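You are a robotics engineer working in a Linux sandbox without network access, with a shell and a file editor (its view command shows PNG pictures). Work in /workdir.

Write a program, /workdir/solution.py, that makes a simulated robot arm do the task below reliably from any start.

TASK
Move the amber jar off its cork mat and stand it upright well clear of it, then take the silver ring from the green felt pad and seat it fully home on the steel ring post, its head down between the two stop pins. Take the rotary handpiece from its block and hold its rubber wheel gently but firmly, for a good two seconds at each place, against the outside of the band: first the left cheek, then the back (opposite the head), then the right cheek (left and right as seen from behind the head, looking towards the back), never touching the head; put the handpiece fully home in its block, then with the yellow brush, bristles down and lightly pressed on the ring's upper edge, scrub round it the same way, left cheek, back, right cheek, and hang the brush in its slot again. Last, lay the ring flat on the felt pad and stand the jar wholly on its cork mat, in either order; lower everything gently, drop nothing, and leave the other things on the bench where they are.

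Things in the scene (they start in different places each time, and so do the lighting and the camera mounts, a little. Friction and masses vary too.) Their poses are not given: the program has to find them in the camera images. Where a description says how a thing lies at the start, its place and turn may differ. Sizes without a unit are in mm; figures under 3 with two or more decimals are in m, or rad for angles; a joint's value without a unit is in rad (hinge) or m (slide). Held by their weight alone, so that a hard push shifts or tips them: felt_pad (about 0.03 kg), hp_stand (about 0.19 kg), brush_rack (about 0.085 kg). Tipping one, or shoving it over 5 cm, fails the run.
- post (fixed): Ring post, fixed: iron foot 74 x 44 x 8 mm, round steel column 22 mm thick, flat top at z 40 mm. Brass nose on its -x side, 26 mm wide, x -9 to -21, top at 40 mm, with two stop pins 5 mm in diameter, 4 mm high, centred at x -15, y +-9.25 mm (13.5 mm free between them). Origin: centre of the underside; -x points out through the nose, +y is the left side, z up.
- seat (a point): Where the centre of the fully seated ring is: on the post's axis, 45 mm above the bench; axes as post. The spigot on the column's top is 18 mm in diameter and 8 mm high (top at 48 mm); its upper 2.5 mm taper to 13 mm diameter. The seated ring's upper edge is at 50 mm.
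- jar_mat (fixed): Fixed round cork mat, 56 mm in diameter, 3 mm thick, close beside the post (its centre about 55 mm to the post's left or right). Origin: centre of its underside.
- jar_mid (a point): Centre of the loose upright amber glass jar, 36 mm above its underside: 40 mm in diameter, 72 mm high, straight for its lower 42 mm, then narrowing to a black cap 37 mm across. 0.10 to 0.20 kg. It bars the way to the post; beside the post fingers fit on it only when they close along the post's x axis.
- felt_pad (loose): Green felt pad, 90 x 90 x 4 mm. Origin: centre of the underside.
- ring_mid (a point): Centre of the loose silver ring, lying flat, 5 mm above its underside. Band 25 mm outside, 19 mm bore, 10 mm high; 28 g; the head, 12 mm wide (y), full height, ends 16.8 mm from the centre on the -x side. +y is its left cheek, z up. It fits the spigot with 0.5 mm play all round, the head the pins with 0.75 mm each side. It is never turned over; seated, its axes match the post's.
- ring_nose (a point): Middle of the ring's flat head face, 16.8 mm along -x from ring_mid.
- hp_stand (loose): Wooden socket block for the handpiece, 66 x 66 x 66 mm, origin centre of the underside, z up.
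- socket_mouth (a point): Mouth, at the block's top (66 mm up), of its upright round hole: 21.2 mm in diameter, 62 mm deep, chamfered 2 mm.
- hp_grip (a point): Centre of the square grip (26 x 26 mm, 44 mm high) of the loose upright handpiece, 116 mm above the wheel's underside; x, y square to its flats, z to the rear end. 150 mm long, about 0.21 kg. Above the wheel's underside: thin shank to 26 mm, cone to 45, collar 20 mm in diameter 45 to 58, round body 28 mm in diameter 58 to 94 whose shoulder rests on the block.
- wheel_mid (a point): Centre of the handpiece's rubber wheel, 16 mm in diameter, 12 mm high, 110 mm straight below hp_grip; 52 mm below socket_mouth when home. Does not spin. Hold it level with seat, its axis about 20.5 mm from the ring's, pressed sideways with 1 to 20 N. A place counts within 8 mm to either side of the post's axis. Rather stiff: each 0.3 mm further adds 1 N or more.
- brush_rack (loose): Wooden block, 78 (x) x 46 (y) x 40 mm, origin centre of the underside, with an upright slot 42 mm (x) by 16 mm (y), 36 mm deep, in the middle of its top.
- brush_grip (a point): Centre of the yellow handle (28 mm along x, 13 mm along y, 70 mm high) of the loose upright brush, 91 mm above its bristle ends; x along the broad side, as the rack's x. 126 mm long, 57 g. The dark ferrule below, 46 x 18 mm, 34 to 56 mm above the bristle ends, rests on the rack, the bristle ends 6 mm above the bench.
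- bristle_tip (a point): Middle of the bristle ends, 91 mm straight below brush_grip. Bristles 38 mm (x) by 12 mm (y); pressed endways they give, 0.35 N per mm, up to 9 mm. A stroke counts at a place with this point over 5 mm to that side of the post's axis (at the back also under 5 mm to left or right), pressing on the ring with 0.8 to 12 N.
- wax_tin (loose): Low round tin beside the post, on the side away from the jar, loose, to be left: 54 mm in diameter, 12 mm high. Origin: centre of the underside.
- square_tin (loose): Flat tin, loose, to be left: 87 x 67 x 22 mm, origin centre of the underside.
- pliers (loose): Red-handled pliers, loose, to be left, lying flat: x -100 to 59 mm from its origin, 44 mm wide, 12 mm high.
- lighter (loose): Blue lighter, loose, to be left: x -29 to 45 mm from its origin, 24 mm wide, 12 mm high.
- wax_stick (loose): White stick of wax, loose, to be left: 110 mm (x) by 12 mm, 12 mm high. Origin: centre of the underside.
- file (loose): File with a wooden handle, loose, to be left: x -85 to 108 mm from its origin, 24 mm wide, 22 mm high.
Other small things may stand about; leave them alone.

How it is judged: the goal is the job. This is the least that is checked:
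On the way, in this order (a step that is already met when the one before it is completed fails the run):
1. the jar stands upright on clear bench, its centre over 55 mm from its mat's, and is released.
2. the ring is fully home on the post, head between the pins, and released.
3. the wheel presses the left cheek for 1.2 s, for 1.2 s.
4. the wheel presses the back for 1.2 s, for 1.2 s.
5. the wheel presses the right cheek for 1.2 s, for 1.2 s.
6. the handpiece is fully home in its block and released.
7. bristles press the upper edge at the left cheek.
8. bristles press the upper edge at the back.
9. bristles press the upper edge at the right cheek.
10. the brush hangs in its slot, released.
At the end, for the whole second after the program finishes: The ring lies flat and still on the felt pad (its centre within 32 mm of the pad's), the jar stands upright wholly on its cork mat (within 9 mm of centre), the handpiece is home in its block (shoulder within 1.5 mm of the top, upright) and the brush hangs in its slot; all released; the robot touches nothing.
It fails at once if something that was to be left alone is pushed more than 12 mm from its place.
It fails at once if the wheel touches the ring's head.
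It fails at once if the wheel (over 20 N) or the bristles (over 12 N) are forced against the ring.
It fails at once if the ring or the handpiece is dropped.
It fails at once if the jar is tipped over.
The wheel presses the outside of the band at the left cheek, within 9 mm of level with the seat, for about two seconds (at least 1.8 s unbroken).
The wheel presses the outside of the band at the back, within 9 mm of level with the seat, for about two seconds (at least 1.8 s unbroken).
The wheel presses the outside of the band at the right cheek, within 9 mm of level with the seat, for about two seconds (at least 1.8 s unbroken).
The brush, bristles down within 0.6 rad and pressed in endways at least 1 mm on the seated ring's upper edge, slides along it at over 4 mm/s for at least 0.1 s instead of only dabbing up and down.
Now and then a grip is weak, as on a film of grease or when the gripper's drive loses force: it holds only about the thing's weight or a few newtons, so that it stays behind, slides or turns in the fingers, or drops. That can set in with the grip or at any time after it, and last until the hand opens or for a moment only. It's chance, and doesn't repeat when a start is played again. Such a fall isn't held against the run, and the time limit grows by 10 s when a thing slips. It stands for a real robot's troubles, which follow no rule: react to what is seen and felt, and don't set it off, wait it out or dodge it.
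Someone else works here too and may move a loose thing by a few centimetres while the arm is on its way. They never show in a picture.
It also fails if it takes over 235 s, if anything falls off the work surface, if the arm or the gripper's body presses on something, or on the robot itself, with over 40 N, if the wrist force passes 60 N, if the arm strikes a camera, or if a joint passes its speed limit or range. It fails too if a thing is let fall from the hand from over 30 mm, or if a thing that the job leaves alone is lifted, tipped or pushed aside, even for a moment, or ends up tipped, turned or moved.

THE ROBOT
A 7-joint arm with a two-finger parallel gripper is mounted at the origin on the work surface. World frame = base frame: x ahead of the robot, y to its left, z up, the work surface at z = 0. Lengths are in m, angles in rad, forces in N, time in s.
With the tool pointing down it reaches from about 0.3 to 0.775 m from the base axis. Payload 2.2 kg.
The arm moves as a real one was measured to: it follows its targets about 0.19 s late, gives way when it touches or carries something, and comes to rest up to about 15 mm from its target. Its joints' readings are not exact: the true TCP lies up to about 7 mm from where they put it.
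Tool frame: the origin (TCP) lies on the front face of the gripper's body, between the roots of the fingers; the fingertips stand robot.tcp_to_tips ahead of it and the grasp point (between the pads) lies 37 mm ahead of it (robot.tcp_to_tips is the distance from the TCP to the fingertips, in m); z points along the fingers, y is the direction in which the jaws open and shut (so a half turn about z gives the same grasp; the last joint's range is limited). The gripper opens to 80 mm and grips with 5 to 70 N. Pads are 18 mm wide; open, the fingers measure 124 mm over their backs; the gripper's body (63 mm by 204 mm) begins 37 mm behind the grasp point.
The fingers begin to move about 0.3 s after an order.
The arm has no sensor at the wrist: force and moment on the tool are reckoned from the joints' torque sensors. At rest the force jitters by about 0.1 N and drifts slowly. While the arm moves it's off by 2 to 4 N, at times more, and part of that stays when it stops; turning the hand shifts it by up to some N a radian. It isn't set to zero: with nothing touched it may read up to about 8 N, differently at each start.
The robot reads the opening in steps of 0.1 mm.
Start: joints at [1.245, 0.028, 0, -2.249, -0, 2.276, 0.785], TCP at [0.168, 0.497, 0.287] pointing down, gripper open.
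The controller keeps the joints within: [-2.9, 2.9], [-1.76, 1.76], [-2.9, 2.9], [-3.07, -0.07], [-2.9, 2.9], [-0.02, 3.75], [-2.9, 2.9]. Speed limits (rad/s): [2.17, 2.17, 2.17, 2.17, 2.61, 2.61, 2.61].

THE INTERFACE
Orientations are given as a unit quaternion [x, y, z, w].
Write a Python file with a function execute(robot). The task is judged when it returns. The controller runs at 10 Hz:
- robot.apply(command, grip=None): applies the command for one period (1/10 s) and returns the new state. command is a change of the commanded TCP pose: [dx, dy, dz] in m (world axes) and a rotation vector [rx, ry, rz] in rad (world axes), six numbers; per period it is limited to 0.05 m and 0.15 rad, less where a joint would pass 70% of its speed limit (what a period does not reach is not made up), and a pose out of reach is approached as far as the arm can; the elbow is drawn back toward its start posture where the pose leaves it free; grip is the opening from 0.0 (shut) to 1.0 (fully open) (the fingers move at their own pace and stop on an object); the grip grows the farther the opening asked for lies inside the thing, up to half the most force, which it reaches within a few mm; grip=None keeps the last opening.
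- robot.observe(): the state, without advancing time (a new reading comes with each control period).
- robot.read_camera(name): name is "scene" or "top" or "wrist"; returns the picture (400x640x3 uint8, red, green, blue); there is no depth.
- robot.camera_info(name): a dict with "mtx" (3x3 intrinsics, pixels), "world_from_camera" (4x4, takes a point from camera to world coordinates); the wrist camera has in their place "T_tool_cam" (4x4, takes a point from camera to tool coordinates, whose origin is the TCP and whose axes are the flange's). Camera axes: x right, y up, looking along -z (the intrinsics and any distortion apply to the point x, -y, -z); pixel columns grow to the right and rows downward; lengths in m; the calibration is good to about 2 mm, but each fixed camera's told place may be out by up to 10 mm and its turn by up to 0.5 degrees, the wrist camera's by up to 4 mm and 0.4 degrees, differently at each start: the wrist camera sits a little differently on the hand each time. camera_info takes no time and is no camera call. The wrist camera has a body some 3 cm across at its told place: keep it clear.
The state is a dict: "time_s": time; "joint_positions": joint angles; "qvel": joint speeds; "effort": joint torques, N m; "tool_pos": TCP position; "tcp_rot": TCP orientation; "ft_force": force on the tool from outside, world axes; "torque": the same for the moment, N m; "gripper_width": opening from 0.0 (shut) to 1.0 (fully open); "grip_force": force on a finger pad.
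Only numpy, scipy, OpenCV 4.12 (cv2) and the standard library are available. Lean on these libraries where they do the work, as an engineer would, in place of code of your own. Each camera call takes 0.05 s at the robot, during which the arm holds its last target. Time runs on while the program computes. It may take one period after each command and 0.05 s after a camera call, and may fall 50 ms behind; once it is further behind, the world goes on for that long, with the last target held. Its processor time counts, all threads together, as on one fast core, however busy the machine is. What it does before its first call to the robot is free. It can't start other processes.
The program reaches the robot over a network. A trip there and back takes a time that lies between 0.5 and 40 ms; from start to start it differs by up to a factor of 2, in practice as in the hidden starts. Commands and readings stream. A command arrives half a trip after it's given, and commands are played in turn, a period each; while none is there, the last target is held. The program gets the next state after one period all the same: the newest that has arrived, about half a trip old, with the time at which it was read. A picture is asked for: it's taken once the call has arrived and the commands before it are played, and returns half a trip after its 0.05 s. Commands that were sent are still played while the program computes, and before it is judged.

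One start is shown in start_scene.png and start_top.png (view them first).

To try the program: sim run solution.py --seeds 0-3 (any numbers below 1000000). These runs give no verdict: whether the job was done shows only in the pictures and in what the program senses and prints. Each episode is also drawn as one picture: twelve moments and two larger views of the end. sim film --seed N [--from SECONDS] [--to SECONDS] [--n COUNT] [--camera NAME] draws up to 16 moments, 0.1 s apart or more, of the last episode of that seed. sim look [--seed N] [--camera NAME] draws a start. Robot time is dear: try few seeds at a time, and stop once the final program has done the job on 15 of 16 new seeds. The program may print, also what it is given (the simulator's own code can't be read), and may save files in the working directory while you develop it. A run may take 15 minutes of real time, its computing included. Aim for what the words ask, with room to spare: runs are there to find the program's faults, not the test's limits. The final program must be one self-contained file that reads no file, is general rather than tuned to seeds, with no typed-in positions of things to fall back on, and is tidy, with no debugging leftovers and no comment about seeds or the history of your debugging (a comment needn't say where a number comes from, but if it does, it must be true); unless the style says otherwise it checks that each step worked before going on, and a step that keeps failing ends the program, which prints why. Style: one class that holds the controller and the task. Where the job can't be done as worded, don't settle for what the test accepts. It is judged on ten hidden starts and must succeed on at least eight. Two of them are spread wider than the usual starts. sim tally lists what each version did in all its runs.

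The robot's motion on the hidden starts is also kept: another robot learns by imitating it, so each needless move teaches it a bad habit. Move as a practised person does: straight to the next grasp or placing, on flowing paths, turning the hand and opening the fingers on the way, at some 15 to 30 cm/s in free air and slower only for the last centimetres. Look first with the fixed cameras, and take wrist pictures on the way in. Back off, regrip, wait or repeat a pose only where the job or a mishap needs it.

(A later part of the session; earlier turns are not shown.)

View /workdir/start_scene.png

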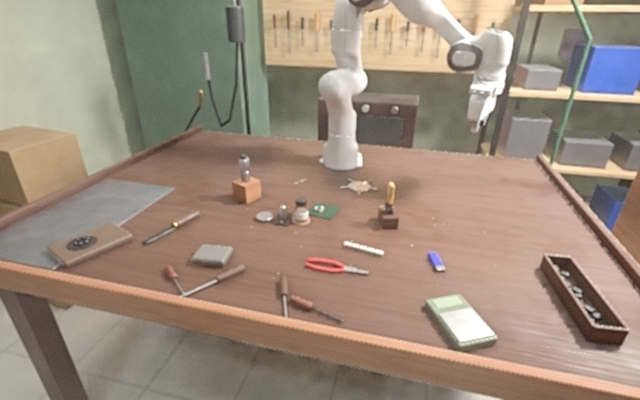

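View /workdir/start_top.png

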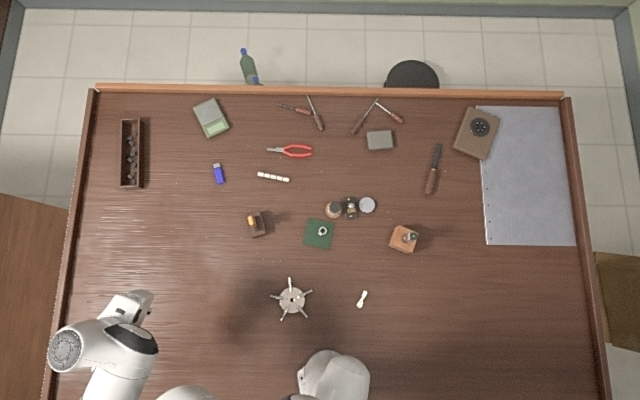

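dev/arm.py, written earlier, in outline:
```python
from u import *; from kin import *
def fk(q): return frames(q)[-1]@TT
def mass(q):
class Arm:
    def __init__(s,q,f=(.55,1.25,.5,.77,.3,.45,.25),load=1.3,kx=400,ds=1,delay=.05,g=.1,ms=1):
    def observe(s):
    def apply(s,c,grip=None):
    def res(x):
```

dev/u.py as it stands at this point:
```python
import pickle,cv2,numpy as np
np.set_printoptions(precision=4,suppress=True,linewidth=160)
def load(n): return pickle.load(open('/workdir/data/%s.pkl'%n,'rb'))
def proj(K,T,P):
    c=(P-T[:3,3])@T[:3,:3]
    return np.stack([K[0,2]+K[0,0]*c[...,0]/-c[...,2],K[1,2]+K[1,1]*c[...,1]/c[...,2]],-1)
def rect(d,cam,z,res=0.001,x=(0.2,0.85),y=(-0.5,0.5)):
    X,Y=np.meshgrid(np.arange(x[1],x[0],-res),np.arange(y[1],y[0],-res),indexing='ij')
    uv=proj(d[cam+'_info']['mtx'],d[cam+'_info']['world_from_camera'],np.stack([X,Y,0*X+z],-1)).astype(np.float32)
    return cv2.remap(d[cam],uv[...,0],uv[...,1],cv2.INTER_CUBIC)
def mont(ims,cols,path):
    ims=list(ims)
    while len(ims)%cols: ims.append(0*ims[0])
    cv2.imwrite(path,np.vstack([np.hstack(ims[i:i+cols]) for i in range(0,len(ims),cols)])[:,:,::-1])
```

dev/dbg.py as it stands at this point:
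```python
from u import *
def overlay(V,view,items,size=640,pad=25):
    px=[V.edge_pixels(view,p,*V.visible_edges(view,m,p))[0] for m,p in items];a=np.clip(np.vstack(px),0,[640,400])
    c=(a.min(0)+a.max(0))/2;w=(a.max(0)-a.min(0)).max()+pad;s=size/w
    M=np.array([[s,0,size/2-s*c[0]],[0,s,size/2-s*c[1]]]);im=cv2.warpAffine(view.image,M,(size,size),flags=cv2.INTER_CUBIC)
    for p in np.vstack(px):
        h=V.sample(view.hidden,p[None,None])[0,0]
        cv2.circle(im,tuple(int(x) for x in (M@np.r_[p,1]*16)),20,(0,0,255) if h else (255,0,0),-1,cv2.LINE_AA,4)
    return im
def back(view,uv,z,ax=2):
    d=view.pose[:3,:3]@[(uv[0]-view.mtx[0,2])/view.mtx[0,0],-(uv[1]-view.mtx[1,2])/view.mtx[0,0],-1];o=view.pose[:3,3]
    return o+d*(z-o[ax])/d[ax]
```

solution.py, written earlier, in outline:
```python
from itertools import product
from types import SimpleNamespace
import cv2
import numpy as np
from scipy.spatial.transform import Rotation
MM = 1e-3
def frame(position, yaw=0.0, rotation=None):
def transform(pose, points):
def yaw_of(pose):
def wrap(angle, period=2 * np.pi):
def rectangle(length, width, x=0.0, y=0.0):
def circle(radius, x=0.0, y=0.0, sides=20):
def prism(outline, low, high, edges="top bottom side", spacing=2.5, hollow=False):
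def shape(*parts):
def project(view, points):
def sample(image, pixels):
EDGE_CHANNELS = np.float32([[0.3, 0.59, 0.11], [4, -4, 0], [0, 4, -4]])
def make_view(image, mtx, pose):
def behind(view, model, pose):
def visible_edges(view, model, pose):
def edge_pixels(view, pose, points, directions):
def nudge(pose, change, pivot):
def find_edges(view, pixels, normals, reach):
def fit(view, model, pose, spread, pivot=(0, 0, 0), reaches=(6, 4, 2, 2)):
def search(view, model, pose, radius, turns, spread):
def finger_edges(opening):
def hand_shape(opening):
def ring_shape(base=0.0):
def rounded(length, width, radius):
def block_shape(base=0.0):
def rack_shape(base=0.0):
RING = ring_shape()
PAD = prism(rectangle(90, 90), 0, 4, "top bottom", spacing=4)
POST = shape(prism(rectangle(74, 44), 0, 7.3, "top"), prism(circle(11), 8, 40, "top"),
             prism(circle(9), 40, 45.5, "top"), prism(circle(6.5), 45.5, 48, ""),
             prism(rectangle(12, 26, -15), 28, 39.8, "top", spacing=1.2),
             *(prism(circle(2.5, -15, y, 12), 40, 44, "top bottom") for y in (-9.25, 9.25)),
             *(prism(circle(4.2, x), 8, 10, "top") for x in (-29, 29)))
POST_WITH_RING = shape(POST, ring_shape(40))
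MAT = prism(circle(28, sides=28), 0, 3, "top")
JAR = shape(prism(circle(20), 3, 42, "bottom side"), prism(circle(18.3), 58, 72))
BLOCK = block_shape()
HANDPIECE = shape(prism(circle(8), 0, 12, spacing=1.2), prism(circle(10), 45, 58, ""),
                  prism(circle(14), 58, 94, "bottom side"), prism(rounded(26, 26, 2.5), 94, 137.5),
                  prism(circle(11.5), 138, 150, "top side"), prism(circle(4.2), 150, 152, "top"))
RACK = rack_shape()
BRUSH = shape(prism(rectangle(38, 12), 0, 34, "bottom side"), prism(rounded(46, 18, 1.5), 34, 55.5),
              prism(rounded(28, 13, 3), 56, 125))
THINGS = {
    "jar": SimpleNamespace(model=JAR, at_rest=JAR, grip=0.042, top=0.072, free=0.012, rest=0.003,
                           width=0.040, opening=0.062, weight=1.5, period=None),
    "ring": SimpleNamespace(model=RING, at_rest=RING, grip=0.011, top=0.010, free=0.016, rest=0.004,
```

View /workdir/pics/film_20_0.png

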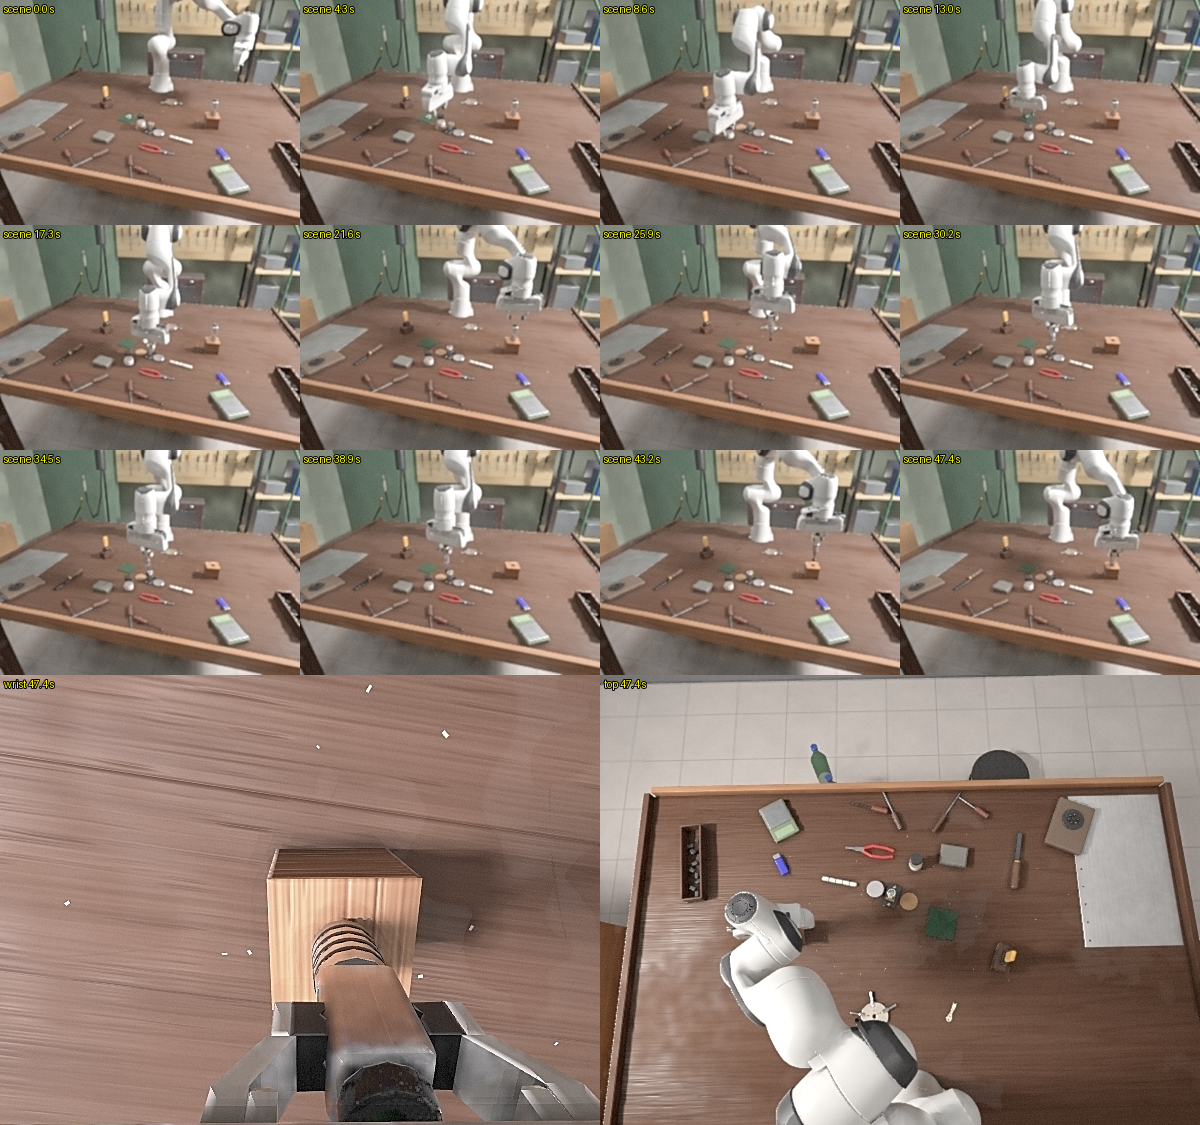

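```bash
cd /workdir/dev; cat > id2.py <<'E'
from arm import *
from scipy.optimize import least_squares
import sys
W={'jar':1.5,'ring':.3,'handpiece':2.1,'brush':.6,None:0}
def prep(S,C,load_,ok,g=.1):
    q=np.array([s['joint_positions'] for s in S]);qd=q[0].copy();Q=[]
    for c in C:
        T=fk(qd);p=T[:3,3]+c[:3];r=R.from_rotvec(c[3:])*R.from_matrix(T[:3,:3])
        for it in range(3):
            T=fk(qd);J=jac(qd,T[:3,3]);Ji=np.linalg.pinv(J)
            qd=qd+Ji@np.r_[p-T[:3,3],(r*R.from_matrix(T[:3,:3]).inv()).as_rotvec()]-(it==0)*g*(np.eye(7)-Ji@J)[:,2]*qd[2]
        Q.append(qd)
    D=dict(q=q,v=np.array([s['qvel'] for s in S]),t=np.array([s['time_s'] for s in S]),qd=np.array(Q),load=np.array(load_),M=np.array([mass(x)-.1*np.eye(7) for x in q]),Jf=np.array([jac(x,(frames(x)[-1]@[0,0,.107,1])[:3]) for x in q]),J=np.array([jac(x,fk(x)[:3,3]) for x in q]))
    N=8;idx=[i for i in range(2,len(S)-N-1,3) if all(ok[i-1:i+N+1]) and np.diff(D['t'][i-1:i+N+1]).max()<.11]
    return {k:np.array([v[i-2:i+N+1] for i in idx]) for k,v in D.items()}
def data(g):
    log,_=load('p1');P=[log[0][2]['tool_pos']]+[l[0] for l in log];Rr=[R.from_quat(log[0][2]['tcp_rot'])]+[R.from_quat(l[1]) for l in log]
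    A=[prep([l[2] for l in log],[np.r_[P[i+1]-P[i],(Rr[i+1]*Rr[i].inv()).as_rotvec()] for i in range(len(log))],[0]*len(log),[1]*len(log),g)]
    for n in sys.argv[1:]:
        s=load(n)['steps'];A.append(prep([x[0] for x in s],[x[3] for x in s],[W[x[5]] for x in s],[not x[7] and not(n=='r0' and x[0]['time_s']>44.7) for x in s],g))
    print([len(a['q']) for a in A]);return {k:np.concatenate([a[k] for a in A]) for k in A[0]}
def sim(x,D):
    f0,f1=x[:7],x[7:14];ld,kx,kr,dx,dr,dq,dl,ramp,ms,arm,v0=x[14:25]
    q=D['q'][:,2].copy();v=D['v'][:,2].copy();h=.01;out=[]
    for i in range(3,D['q'].shape[1]):
        J=D['Jf'][:,i];M=D['M'][:,i]*ms+np.eye(7)*.1*arm
        K=np.einsum('nai,a,naj->nij',J,np.array([400*kx]*3+[15*kr]*3),J)+np.diag(Kq);A=M+h*(np.einsum('nai,a,naj->nij',J,np.array([37*dx]*3+[2*dr]*3),J)+np.diag(Dq*dq))
        for k in range(10):
            qd=D['qd'][:,i-3]+sum((D['qd'][:,i-j]-D['qd'][:,i-j-1])*np.clip(((k+.5)/10+j-dl)/ramp+.5,0,1) for j in range(3))
            b=np.einsum('nij,nj->ni',M,v)+h*(np.einsum('nij,nj->ni',K,qd-q)-J[:,2]*(ld+D['load'][:,i,None]));F=h*(f0+f1*np.tanh(abs(v)/(.1*v0)))
            for it in range(10):
                for j in range(7):
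                    y=b[:,j]-(A[:,j]*v).sum(1)+A[:,j,j]*v[:,j];v[:,j]=np.sign(y)*np.maximum(abs(y)-F[:,j],0)/A[:,j,j]
            q=q+h*v
        e=q-D['q'][:,i];out.append(np.c_[np.einsum('nij,nj->ni',D['J'][:,i],e)*[1,1,1,.2,.2,.1],e[:,2]*.05]*1e3)
    return np.ravel(out)
if __name__=='__main__':
  D=data(.1)
  x=np.r_[.8,1.1,.8,.7,.5,.6,.3,[.2]*7,1.25,1,1,1.2,1.2,1.2,.9,.8,1.2,1.2,1];lo=np.r_[[0]*14,-2,[.05]*10]
  r=least_squares(sim,x,args=(D,),diff_step=.01,loss='soft_l1',f_scale=.3,max_nfev=25,bounds=(lo,np.inf));print(r.x[:7],r.x[7:14],r.x[14:],r.fun.reshape(-1,7).std(0),sep='\n');np.save('arm.npy',r.x)
E
OMP_NUM_THREADS=1 python3 id2.py r0
python3 - <<'E'
from u import *
L=load('r0');P=[p for p in L['pics'] if p[0]=='wrist']
def at(t): return min(P,key=lambda p:abs(p[2]['time_s']-t))[1]
mont([cv2.resize(at(t)[y:y+230,285:455],None,fx=4,fy=4,interpolation=cv2.INTER_CUBIC) for t,y in((21.6,120),(26.2,170),(43.5,170))],3,'/tmp/a.png')
E
```

View /tmp/a.png

```text
[78, 34]
[1.1001 1.2601 0.7349 0.6254 0.7883 0.7498 0.3499]
[9.0349 0.     6.3927 3.5187 2.811  2.1252 0.6748]
[ 1.3177  1.0338  1.1549  1.1222  1.2933  1.1044  1.3814  1.2831  1.178   0.6167 27.7923]
[0.4611 0.6289 0.4077 0.373  0.2435 0.1789 0.4294]
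```

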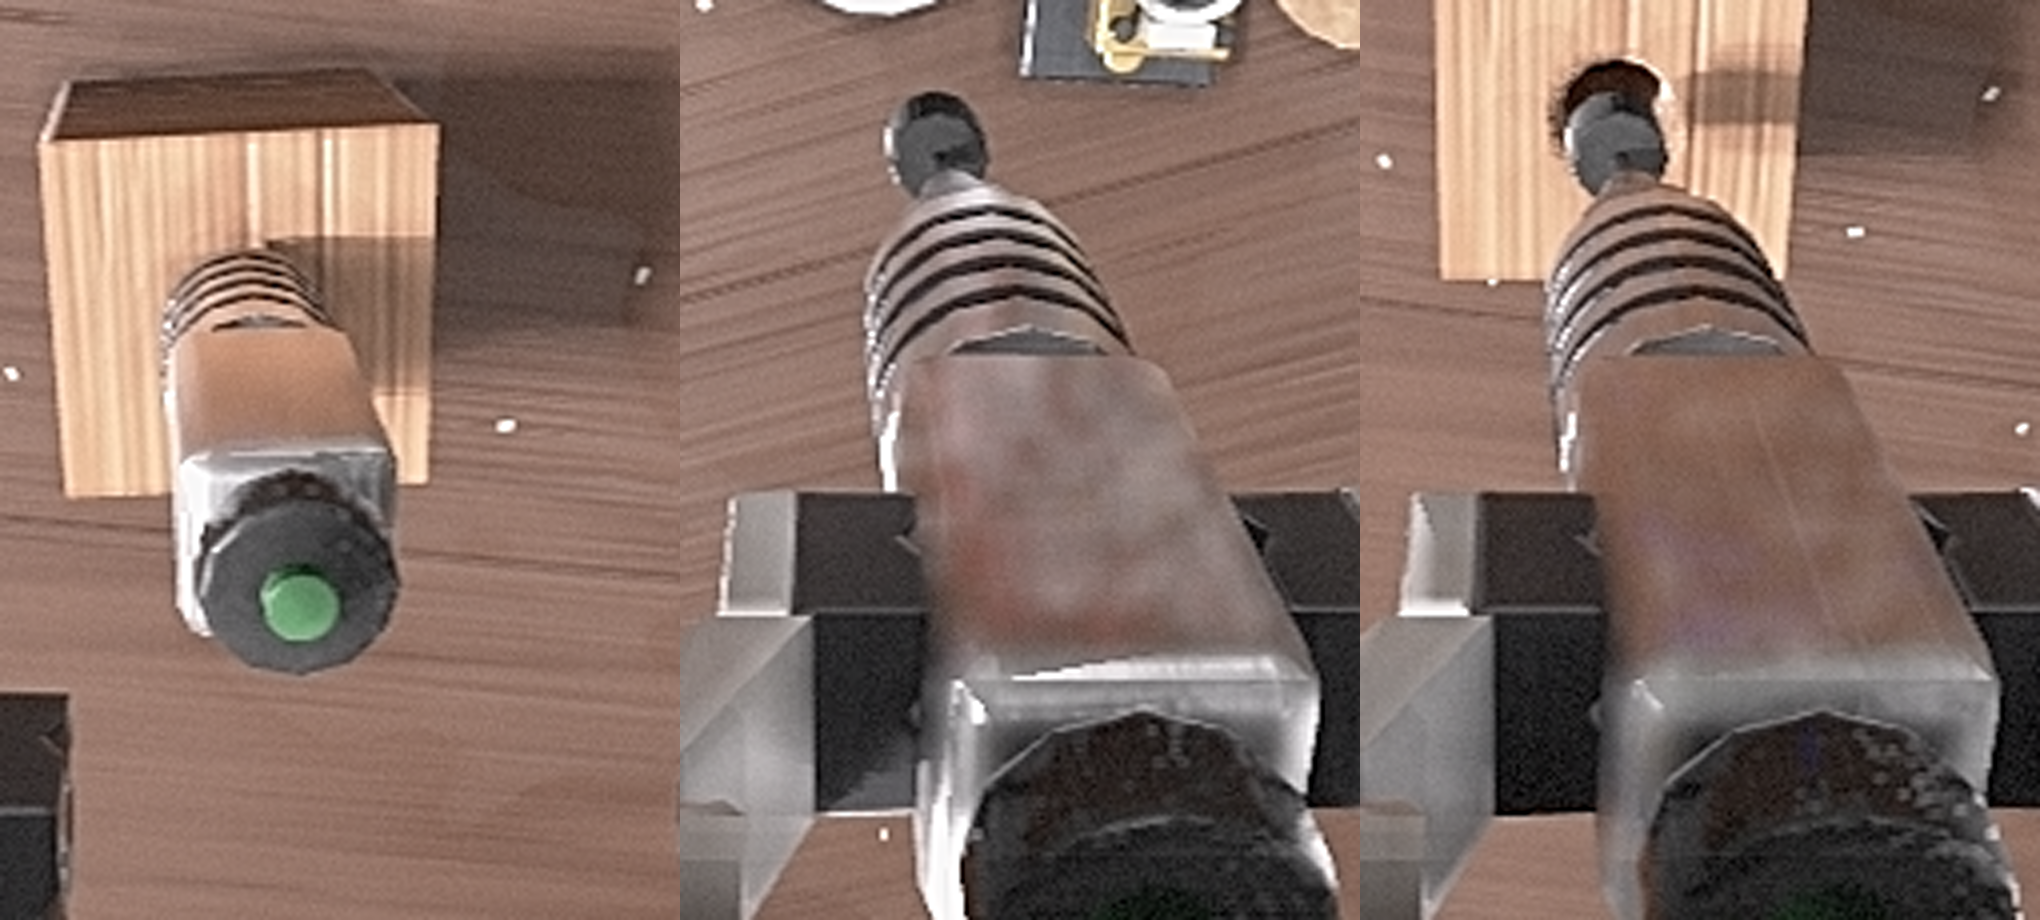

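```bash
cd /workdir/dev; cat > tune2.py <<'E'
from arm import *
from multiprocessing import Pool
X=np.load('arm.npy');F=X[:7]
class Arm2(Arm):
    def __init__(s,q,x): Arm.__init__(s,q);s.x=x;s.Q=[q.copy()]*3
    def apply(s,c,grip=None):
        T=fk(s.qd);p=T[:3,3]+c[:3];r=cv2.Rodrigues(c[3:])[0]@T[:3,:3]
        for it in range(2):
            T=fk(s.qd);J=jac(s.qd,T[:3,3]);Ji=np.linalg.pinv(J)
            s.qd=s.qd+Ji@np.r_[p-T[:3,3],R.from_matrix(r@T[:3,:3].T).as_rotvec()]-(it==0)*.1*(np.eye(7)-Ji@J)[:,2]*s.qd[2]
        Q=s.Q=s.Q[-3:]+[s.qd];f0,f1=s.x[:7],s.x[7:14];ld,kx,kr,dx,dr,dq,dl,ramp,ms,arm,v0=s.x[14:]
        J=jac(s.q,(frames(s.q)[-1]@[0,0,.107,1])[:3]);M=(mass(s.q)-.1*np.eye(7))*ms+.1*arm*np.eye(7);h=.0125
        K=J.T@np.diag([400*kx]*3+[15*kr]*3)@J+np.diag(Kq);A=M+h*(J.T@np.diag([37*dx]*3+[2*dr]*3)@J+np.diag(Dq*dq+f1/(.1*v0)));v=s.v
        for k in range(8):
            qd=Q[0]+sum((Q[3-j]-Q[2-j])*min(1,max(0,((k+.5)/8+j-dl)/ramp+.5)) for j in range(3));b=M@v+h*(K@(qd-s.q)-J[2]*ld)
            for it in range(8):
                for i in range(7):
                    x=b[i]-A[i]@v+A[i,i]*v[i];fi=h*f0[i];v[i]=(x-fi if x>fi else x+fi if x<-fi else 0)/A[i,i]
            s.q=s.q+h*v
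        s.t+=.1;return s.observe()
log,pics=load('p1')
def rot(x): return R.from_euler('xz',[np.pi,x[5]])
def run(P,seed,show=False):
    ao,ae,lam,dl,ki,kp,lead,a,a2,ka,nl,kd=P
    rg=np.random.default_rng(seed);x=X.copy();x[:7]*=rg.uniform(.75,1.2,7);x[14]+=rg.uniform(-1,1);x[20]=rg.uniform(1.1,1.5)
    A=Arm2(log[55][2]['joint_positions'],x);al=np.array([ao,ae]*4)[:7]
    s=A.observe();cp=s['tool_pos'];cr=R.from_quat(s['tcp_rot']);ref=np.r_[cp,0,0,-.3];ex=ref.copy();u=np.zeros(7);b=np.zeros(6);cost=[];rough=[];po=np.zeros(6);dp=np.zeros(6);ep=0
    prev=ref.copy()
    for rep in range(2):
      g=np.r_[rg.uniform(.4,.62),rg.uniform(-.25,.25),.2,0,0,rg.uniform(-.6,.6)]
      for d,n,w in ((g-ref,16,.05),(np.r_[rg.normal(0,.004,2),-.05,0,0,0],8,.3),(np.zeros(6),3,.6),(np.r_[rg.normal(0,.0015,2),-.005,0,0,.02],5,1),(np.r_[0,0,-.02,0,0,0],10,1),(np.zeros(6),10,1.5),(np.r_[0,0,.08,0,0,0],11,.4)):
        r0=ref.copy()
        for i in range(1,n+1):
            t=i/n;new=r0+d*t*t*(3-2*t);dr=new-ref
            q=s['joint_positions'];J=jac(q,s['tool_pos']);Ji=np.linalg.pinv(J);Jf=jac(q,s['tool_pos']+[0,0,.066]);K=Jf.T@np.diag([400]*3+[15]*3)@Jf+np.diag(Kq)
            e=np.r_[ex[:3]-s['tool_pos'],(rot(ex)*R.from_quat(s['tcp_rot']).inv()).as_rotvec()]
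            v=Ji@(dr+lam*e)+nl*.1*(s['qvel']-Ji@J@s['qvel']);u+=(np.sign(v)-u)*np.clip(abs(v)/(dl*1e-3),0,1)
            c=2*np.array([1e-3]*3+[4e-3]*3)
            b+=ki*np.clip(e,-c,c)/(1+(np.linalg.norm((ref-ex)[:3])/.01)**2)
            off=J@np.linalg.solve(K,al*F*u+J[2]*1.3)+b+kp*e+kd*(e-ep);ep=e
            rough.append(np.sum(((off-po)*[1,1,1,.15,.15,.15])**2)*1e6);po=off.copy();off+=lead*dr+ka*(dr-dp)*[1,1,1,0,0,0];dp=dr
            p=new[:3]+off[:3];r=R.from_rotvec(off[3:])*rot(new)
            s=A.apply(np.r_[p-cp,(r*cr.inv()).as_rotvec()]);cp,cr=p,r
            prev+=min(a2,1)*(ref-prev);ex+=a*(prev-ex);ref=new
            cost.append(w*(e*[1,1,.5,.12,.12,.04]*1e3))
    return np.sqrt(np.mean(np.sum(np.square(cost),1))),np.sqrt(np.mean(rough))
def ev(P): return np.mean([run(P,s) for s in range(8)],0)
if __name__=='__main__':
    m=np.log([.7,.8,.15,5,.08,.2,.15,.6,.75,.9,.5,.3]);sd=np.array([.25,.15,.5,.4,.4,.6,.5,.12,.12,.4,.7,.7]);rg=np.random.default_rng(0)
    print(ev([1.25,.9,.3,5.6,.13,.5,.135,.615,.845,1.2,0,0]),ev(np.exp(m)))
    with Pool(4) as pl:
        for it in range(14):
            Y=m+sd*rg.normal(size=(32,len(m)));c=np.array(pl.map(ev,np.exp(Y)));o=np.argsort(c@[1,.15])[:8]
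            m=Y[o].mean(0);sd=.7*sd+.3*Y[o].std(0);print(c[o].mean(0),np.exp(m).round(3),flush=True)
E
OMP_NUM_THREADS=1 OPENBLAS_NUM_THREADS=1 python3 tune2.py
```

```bash
cd /workdir/dev; cat > geo.py <<'E'
import sys; sys.path.insert(0,'/workdir')
from dbg import *; import solution as V; from solution import *
def cases(runs,names,qmin=.45,mask=True):
    out=[]
    for r in runs:
        L=load('r%s'%r);best={}
        for f in L['fits']:
            if f['name'] in names and f['q']>best.get((f['pic'],f['name']),{'q':qmin})['q']: best[f['pic'],f['name']]=f
        for f in best.values():
            v=make_view(L['pics'][f['pic']][1],f['mtx'],f['cam'])
            if mask: v.hidden=f['hidden']
            out.append((v,f))
    return out
def opt(build,g,C,steps=(1,.5,.25)):
    g=np.array(g,float)
    def ev(g):
        M=build(g);return [fit(v,M[f['name']],f['pose'],[.005,.005,.005,.004,.004,.1],(0,0,.05),(4,3,2,2)) for v,f in C]
    b=np.mean([q for _,q in ev(g)])
    for st in steps:
        for (v,f),(p,q) in zip(C,ev(g)): f['pose']=p
        b=np.mean([q for _,q in ev(g)])
        for i in range(len(g)):
            for sg in (1,-1):
                while True:
                    h=g.copy();h[i]+=sg*st;s=np.mean([q for _,q in ev(h)])
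                    if not s>b+1e-3: break
                    b,g=s,h
        print(b,g)
    ims=[]
    for (v,f),(p,q) in zip(C,ev(g)):
        H=f['mount']@np.linalg.inv(f['cam'])@p
        print(f['name'],round(q,2),(p[:3,3]*1e3).round(1),(H[:3,3]*1e3).round(1) if f['held'] and f['held'].upper()==f['name'] else '');ims.append(overlay(V,v,[(build(g)[f['name']],p)],640))
    mont(ims[::max(1,len(ims)//6)][:6],3,'/tmp/a.png')
c14=lambda r,x=0,y=0:circle(r,x,y,14)
def hp(g):
    H=shape(prism(c14(8),0,12,spacing=1.2),prism(c14(10),45,58,''),prism(c14(14),58,94,'bottom side'),prism(rounded(26,26,g[0]),94,g[1],'bottom side'),prism(c14(g[2]),138,g[3],spacing=1.5),prism(c14(g[4]),g[3],g[5],'top'))
    return {'HANDPIECE':H,'rest:handpiece':shape(H,block_shape(-8))}
if __name__=='__main__':
    C=cases([0],('HANDPIECE','rest:handpiece'),mask=False)
    for v,f in C:
        if f['name']=='HANDPIECE': f['pose']=f['cam']@np.linalg.inv(f['mount'])@frame((0,0,.159),rotation=DOWN)
    opt(hp,[2,137,12,149,4,151],C)
E
OMP_NUM_THREADS=1 python3 geo.py
```

View /tmp/a.png

```text
[0.8105 1.8375] [0.7029 1.5548]
[0.6431 1.8837] [0.792 0.88  0.148 3.399 0.082 0.292 0.095 0.651 0.734 0.955 0.381 0.367]
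[0.5805 1.9511] [0.804 0.939 0.213 3.14  0.1   0.305 0.082 0.623 0.72  1.072 0.446 0.319]
[0.5393 1.9113] [0.788 0.958 0.244 3.653 0.083 0.323 0.063 0.636 0.74  1.146 0.472 0.359]
[0.548  1.8758] [0.747 0.96  0.266 3.995 0.09  0.365 0.073 0.647 0.741 1.123 0.846 0.304]
[0.5261 1.8869] [0.727 0.981 0.375 3.721 0.08  0.394 0.071 0.649 0.76  1.157 0.893 0.293]
[0.5384 1.9025] [0.67  0.992 0.462 3.182 0.075 0.331 0.057 0.669 0.757 1.244 0.932 0.273]
[0.4953 1.9712] [0.701 0.965 0.467 2.521 0.078 0.401 0.051 0.621 0.76  1.228 0.988 0.2  ]
[0.4982 1.9069] [0.69  0.949 0.512 2.944 0.08  0.374 0.048 0.63  0.755 1.25  0.892 0.252]
[0.4976 1.8604] [0.757 0.964 0.47  3.87  0.09  0.396 0.056 0.618 0.759 1.244 1.042 0.242]
[0.4733 1.8909] [0.752 0.982 0.494 4.001 0.092 0.476 0.053 0.622 0.764 1.237 1.145 0.278]
[0.4683 1.9224] [0.807 0.99  0.542 4.059 0.089 0.513 0.053 0.62  0.759 1.248 1.11  0.328]
[0.4766 1.857 ] [0.808 0.976 0.553 4.598 0.096 0.482 0.058 0.612 0.777 1.254 1.108 0.296]
[0.4702 1.8507] [0.743 0.988 0.584 4.681 0.099 0.526 0.05  0.604 0.77  1.263 1.058 0.303]
[0.4664 1.855 ] [0.772 0.985 0.581 4.901 0.102 0.554 0.041 0.602 0.75  1.272 1.025 0.313]
```

```text
0.5602984795213252 [  5. 137.  11. 150.   5. 151.]
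0.5768441313914026 [  5.  137.   10.5 150.5   5.5 151. ]
0.5849568536076247 [  5.   137.    10.75 150.25   5.5  151.  ]
rest:handpiece 0.66 [467.3 366.   12.3] 
rest:handpiece 0.68 [468.4 365.8  11.6] 
HANDPIECE 0.6 [579.5 108.4  78.6] [ -1.2  -0.7 159.3]
HANDPIECE 0.56 [599.9  79.1  42.8] [ -1.3  -0.5 159.3]
HANDPIECE 0.54 [598.9  71.6  44.7] [  0.5  -1.2 157.8]
HANDPIECE 0.53 [614.7  46.3  44.5] [ -1.6   0.2 159.8]
HANDPIECE 0.53 [607.1  49.3  47.6] [  1.3  -1.5 156.2]
HANDPIECE 0.62 [580.7  29.8  47.4] [ -1.1  -1.1 158.9]
HANDPIECE 0.58 [582.4  37.8  47.8] [ -1.8  -0.1 159.5]
HANDPIECE 0.56 [474.6 346.3 106. ] [ -1.1  -0.8 159.1]
HANDPIECE 0.57 [470.  367.9  87.5] [ -1.   -0.8 159.5]
```

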